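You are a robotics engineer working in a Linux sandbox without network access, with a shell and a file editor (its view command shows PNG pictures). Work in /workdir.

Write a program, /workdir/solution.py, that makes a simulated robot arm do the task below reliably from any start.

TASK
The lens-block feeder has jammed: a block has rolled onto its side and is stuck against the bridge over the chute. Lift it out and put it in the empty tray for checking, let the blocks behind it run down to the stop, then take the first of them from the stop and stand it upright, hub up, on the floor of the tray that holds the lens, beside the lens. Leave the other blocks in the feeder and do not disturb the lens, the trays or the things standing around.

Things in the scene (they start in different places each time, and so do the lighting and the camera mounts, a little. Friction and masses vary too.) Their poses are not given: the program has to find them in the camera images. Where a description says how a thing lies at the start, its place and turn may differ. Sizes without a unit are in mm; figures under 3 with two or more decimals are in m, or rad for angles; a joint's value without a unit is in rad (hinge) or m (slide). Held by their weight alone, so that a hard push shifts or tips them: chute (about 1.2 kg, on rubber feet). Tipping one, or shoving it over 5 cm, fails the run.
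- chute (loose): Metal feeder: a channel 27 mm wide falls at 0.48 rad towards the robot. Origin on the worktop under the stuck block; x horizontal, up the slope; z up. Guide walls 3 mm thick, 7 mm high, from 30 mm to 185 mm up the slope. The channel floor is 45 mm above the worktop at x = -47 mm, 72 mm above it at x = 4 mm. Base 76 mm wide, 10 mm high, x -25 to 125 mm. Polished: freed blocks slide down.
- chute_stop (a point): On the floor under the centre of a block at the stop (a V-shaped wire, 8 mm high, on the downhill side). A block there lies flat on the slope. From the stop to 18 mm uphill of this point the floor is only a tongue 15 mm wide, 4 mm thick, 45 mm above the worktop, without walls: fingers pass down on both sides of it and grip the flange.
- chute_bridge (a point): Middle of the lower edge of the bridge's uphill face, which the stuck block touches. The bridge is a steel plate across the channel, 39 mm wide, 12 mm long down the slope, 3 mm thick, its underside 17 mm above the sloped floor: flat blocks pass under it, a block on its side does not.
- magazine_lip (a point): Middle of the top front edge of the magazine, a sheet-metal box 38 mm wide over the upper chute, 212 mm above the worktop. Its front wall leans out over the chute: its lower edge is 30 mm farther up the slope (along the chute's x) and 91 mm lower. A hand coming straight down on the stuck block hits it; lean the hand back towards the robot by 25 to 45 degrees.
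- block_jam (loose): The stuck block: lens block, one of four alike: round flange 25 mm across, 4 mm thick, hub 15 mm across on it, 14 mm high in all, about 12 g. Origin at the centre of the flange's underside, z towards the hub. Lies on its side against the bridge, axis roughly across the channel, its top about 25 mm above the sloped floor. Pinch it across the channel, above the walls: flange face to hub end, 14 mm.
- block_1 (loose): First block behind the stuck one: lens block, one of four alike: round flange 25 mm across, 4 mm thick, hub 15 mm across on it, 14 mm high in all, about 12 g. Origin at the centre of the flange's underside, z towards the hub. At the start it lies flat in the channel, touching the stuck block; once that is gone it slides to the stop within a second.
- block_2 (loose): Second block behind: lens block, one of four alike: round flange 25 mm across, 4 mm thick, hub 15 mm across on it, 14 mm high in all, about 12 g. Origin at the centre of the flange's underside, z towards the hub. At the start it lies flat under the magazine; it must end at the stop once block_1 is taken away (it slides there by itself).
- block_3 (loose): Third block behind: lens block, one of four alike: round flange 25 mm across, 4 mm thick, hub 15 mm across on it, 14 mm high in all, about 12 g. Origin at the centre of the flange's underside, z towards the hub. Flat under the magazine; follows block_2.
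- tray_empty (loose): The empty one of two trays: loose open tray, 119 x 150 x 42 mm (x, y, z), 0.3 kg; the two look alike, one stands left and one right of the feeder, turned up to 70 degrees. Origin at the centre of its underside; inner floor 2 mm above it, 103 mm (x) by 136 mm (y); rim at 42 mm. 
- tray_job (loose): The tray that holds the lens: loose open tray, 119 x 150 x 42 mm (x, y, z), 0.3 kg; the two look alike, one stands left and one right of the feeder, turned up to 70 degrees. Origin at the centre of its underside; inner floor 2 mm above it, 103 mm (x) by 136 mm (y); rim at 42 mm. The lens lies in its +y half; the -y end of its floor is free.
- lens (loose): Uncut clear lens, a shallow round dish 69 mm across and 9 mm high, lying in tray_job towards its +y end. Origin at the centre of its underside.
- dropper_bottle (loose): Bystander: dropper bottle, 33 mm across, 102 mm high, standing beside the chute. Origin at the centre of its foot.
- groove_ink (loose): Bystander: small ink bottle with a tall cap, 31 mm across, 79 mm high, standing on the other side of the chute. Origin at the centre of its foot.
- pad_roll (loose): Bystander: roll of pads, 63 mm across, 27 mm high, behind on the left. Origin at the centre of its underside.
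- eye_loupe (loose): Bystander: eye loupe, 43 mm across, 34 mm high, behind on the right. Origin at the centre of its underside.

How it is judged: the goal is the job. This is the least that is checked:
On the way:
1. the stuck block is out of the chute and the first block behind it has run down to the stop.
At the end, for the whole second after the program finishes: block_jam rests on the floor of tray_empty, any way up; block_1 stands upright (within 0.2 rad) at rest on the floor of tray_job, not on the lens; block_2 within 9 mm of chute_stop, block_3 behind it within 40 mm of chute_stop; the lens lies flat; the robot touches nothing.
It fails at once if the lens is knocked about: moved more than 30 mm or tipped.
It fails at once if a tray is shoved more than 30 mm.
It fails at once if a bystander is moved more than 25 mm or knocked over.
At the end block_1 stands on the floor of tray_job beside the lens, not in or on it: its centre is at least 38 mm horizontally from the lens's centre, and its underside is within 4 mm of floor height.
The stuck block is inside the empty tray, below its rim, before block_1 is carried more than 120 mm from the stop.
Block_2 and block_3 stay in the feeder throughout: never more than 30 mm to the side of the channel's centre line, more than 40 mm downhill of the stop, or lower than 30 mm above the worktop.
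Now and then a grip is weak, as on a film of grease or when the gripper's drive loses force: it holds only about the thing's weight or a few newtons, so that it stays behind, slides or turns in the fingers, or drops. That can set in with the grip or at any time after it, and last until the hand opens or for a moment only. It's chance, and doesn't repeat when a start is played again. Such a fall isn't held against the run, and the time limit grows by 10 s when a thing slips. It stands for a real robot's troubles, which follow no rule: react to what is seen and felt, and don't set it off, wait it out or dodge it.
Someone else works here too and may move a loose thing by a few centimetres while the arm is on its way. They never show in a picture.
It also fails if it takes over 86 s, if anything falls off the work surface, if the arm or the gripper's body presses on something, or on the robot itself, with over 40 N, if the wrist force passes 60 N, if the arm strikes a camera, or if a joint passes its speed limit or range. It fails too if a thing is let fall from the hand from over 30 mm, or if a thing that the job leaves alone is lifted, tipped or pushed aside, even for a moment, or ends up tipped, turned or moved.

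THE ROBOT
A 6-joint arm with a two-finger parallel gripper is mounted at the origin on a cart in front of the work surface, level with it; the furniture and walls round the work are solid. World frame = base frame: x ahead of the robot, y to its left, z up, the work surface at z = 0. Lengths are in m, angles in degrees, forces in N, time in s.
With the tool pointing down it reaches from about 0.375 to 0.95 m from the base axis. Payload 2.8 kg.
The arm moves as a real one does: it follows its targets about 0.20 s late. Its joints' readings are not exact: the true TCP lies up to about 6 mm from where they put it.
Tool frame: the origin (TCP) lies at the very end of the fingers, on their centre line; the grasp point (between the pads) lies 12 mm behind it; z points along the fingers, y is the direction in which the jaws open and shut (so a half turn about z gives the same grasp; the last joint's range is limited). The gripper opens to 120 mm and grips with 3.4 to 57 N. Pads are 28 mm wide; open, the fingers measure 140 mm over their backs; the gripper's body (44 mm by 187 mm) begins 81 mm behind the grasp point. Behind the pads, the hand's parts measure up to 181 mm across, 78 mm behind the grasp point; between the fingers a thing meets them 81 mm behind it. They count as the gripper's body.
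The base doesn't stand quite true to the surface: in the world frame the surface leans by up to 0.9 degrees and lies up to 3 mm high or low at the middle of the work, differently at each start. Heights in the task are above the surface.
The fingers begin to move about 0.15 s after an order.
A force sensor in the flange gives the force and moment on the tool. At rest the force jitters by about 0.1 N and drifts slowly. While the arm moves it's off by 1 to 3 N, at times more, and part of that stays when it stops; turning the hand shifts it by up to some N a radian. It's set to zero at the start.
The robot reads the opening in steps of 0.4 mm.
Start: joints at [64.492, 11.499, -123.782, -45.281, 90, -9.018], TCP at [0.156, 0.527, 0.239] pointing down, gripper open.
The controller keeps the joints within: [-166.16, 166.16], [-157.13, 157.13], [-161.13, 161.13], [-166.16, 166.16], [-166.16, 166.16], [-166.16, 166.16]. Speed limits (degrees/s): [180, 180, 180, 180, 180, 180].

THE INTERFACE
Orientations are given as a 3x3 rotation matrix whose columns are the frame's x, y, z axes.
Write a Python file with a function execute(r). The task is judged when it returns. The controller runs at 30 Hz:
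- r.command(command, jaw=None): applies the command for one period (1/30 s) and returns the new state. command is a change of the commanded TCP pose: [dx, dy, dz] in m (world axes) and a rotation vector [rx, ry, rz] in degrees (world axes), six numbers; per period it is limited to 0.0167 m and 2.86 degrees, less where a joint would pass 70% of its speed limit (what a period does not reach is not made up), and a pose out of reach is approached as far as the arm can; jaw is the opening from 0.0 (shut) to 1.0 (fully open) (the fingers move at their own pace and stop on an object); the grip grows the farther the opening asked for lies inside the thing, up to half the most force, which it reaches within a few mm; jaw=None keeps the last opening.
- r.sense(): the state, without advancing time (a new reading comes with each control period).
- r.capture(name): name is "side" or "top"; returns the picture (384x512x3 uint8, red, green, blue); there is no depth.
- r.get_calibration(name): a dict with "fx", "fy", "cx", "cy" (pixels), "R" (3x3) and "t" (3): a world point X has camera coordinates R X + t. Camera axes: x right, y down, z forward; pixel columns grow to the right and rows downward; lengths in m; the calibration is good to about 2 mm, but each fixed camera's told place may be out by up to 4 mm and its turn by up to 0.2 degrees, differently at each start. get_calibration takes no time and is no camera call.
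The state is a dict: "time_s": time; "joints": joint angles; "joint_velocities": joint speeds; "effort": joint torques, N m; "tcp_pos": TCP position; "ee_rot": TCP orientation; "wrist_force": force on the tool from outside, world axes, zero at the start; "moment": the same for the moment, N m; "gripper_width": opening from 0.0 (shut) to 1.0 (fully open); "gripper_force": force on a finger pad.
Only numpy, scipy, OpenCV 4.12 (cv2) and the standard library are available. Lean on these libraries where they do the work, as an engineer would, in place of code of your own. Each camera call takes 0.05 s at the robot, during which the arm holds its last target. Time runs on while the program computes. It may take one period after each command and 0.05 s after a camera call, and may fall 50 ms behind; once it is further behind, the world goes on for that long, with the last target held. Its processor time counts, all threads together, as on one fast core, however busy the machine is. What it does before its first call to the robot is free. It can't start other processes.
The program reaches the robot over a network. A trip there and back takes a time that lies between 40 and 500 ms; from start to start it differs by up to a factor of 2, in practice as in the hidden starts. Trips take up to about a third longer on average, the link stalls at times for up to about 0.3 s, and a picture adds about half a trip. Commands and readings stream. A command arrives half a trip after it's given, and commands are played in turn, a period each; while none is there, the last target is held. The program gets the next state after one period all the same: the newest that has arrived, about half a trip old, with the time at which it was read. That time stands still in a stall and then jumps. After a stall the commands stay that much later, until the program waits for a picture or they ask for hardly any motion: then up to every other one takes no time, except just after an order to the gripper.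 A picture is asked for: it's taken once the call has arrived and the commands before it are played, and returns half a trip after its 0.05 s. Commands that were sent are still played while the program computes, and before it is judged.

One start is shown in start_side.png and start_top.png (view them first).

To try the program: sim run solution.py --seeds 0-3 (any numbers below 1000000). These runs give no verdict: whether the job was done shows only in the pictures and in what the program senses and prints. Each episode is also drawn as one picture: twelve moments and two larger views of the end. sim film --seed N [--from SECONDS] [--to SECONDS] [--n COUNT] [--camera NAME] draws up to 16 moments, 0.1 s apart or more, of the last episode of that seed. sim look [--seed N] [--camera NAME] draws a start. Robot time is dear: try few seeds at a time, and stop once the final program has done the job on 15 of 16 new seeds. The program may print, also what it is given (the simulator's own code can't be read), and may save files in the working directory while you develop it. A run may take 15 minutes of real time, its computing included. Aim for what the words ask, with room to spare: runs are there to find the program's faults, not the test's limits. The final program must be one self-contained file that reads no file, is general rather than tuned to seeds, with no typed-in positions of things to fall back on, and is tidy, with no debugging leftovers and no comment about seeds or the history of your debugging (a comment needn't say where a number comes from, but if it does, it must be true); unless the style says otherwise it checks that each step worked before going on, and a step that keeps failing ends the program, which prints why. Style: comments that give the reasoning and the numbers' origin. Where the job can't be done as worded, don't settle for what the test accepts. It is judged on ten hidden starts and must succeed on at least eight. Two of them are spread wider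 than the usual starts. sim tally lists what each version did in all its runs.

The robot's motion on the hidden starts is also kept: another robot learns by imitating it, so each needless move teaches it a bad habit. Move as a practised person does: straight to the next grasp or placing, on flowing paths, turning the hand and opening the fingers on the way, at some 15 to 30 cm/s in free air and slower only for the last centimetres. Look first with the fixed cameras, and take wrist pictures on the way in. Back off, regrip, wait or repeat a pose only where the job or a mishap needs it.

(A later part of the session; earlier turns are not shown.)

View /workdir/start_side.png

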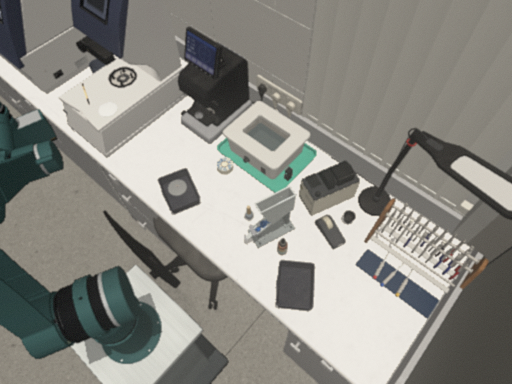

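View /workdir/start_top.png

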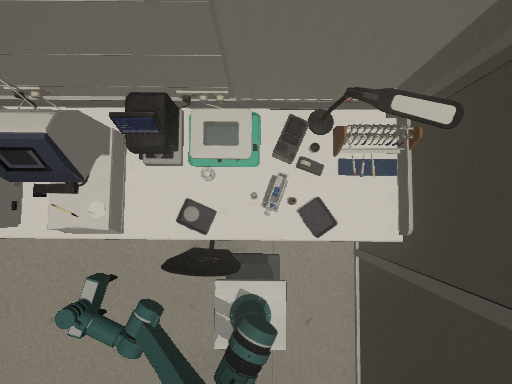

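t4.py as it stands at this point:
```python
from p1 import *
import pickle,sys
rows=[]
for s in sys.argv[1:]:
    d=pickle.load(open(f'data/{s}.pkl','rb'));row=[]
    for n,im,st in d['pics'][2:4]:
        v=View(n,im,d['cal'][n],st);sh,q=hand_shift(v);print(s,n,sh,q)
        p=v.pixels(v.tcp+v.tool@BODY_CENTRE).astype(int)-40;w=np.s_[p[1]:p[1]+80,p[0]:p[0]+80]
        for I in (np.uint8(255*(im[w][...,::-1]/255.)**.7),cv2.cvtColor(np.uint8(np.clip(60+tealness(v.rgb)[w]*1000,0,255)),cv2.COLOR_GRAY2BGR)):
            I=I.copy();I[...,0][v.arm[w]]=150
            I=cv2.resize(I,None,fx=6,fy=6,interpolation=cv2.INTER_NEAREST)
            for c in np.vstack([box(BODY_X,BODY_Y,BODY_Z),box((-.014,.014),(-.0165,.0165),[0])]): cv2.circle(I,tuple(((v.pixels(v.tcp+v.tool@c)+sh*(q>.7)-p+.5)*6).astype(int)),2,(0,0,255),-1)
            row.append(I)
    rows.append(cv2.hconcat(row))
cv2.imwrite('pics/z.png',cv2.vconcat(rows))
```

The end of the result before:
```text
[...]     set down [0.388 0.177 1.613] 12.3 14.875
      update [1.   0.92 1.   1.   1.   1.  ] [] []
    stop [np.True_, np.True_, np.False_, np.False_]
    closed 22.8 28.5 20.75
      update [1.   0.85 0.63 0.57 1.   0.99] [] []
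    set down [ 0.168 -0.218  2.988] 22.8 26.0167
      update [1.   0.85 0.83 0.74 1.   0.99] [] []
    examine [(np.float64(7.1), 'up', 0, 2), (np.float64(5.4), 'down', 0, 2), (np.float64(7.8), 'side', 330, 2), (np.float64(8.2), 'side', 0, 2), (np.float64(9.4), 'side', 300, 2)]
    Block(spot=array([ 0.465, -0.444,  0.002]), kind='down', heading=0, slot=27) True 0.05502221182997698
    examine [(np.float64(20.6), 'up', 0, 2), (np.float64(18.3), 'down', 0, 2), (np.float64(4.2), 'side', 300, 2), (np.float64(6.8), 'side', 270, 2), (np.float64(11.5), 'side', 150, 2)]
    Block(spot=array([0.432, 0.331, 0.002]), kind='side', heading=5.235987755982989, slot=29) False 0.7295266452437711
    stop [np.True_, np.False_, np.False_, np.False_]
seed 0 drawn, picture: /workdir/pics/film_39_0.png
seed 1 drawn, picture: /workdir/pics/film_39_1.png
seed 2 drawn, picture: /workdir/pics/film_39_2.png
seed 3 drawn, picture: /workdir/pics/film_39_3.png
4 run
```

View /workdir/pics/film_39_3.png

```bash
cd /workdir; cat p1.py p2.py p3.py > lib.py; cat > t7.py <<'E'
from lib import *
import pickle,sys
cols=[]
for s in sys.argv[1:]:
    d=pickle.load(open(f'data/{s}.pkl','rb'));row=[]
    W=[View(n,im,d['cal'][n],st) for n,im,st in d['pics']]
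    sc=Scene(dict(top=W[0],side=W[1]))
    sp=[p for p in sc.loose_spots(W[-2]) if sc.inside('job',p)][0]
    for X,h in ((sp,12),(placed(sc.chute.pose,[on_slope(40)])[0],20)):
      for v,(n,im,st) in list(zip(W,d['pics']))[-2:]:
        p=v.pixels(X).astype(int)-h;w=np.s_[p[1]:p[1]+2*h,p[0]:p[0]+2*h]
        row.append(cv2.resize(np.uint8(255*(im[w][...,::-1]/255.)**.7),(360,360),interpolation=cv2.INTER_NEAREST))
    cols.append(cv2.vconcat(row))
cv2.imwrite('pics/z.png',cv2.hconcat(cols))
E
python3 t7.py x3_{0,1,2,3}
cat > t8.py <<'E'
import pickle,sys,numpy as np,cv2
I=np.full((300*len(sys.argv[1:]),1900,3),255,np.uint8)
for k,s in enumerate(sys.argv[1:]):
    d=pickle.load(open(f'data/{s}.pkl','rb'));L=d['log']
    t=np.array([l['time_s'] for l in L]);t,i=np.unique(t,return_index=True);L=[L[j] for j in i];P=np.array([l['tcp_pos'] for l in L])
    v=np.linalg.norm(np.gradient(P,t,axis=0),axis=1);T=max(30,t[-1])
    for y,c in ((v/.35,(0,0,255)),(P[:,2]/.25,(255,0,0)),(np.array([l['gripper_width'] for l in L])*2,(0,150,0)),(np.array([np.linalg.norm(l['wrist_force']) for l in L])/20,(0,0,0))):
        cv2.polylines(I,[np.c_[t/T*1900,300*k+290-np.clip(y,0,1)*280].astype(np.int32)],False,c)
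    for x in range(0,int(T),2): cv2.putText(I,str(x),(int(x/T*1900),300*k+299),0,.4,(0,0,0))
cv2.imwrite('pics/y.png',I)
E
python3 t8.py x3_{0,1,2,3}
```

View /workdir/pics/z.png

View /workdir/pics/y.png

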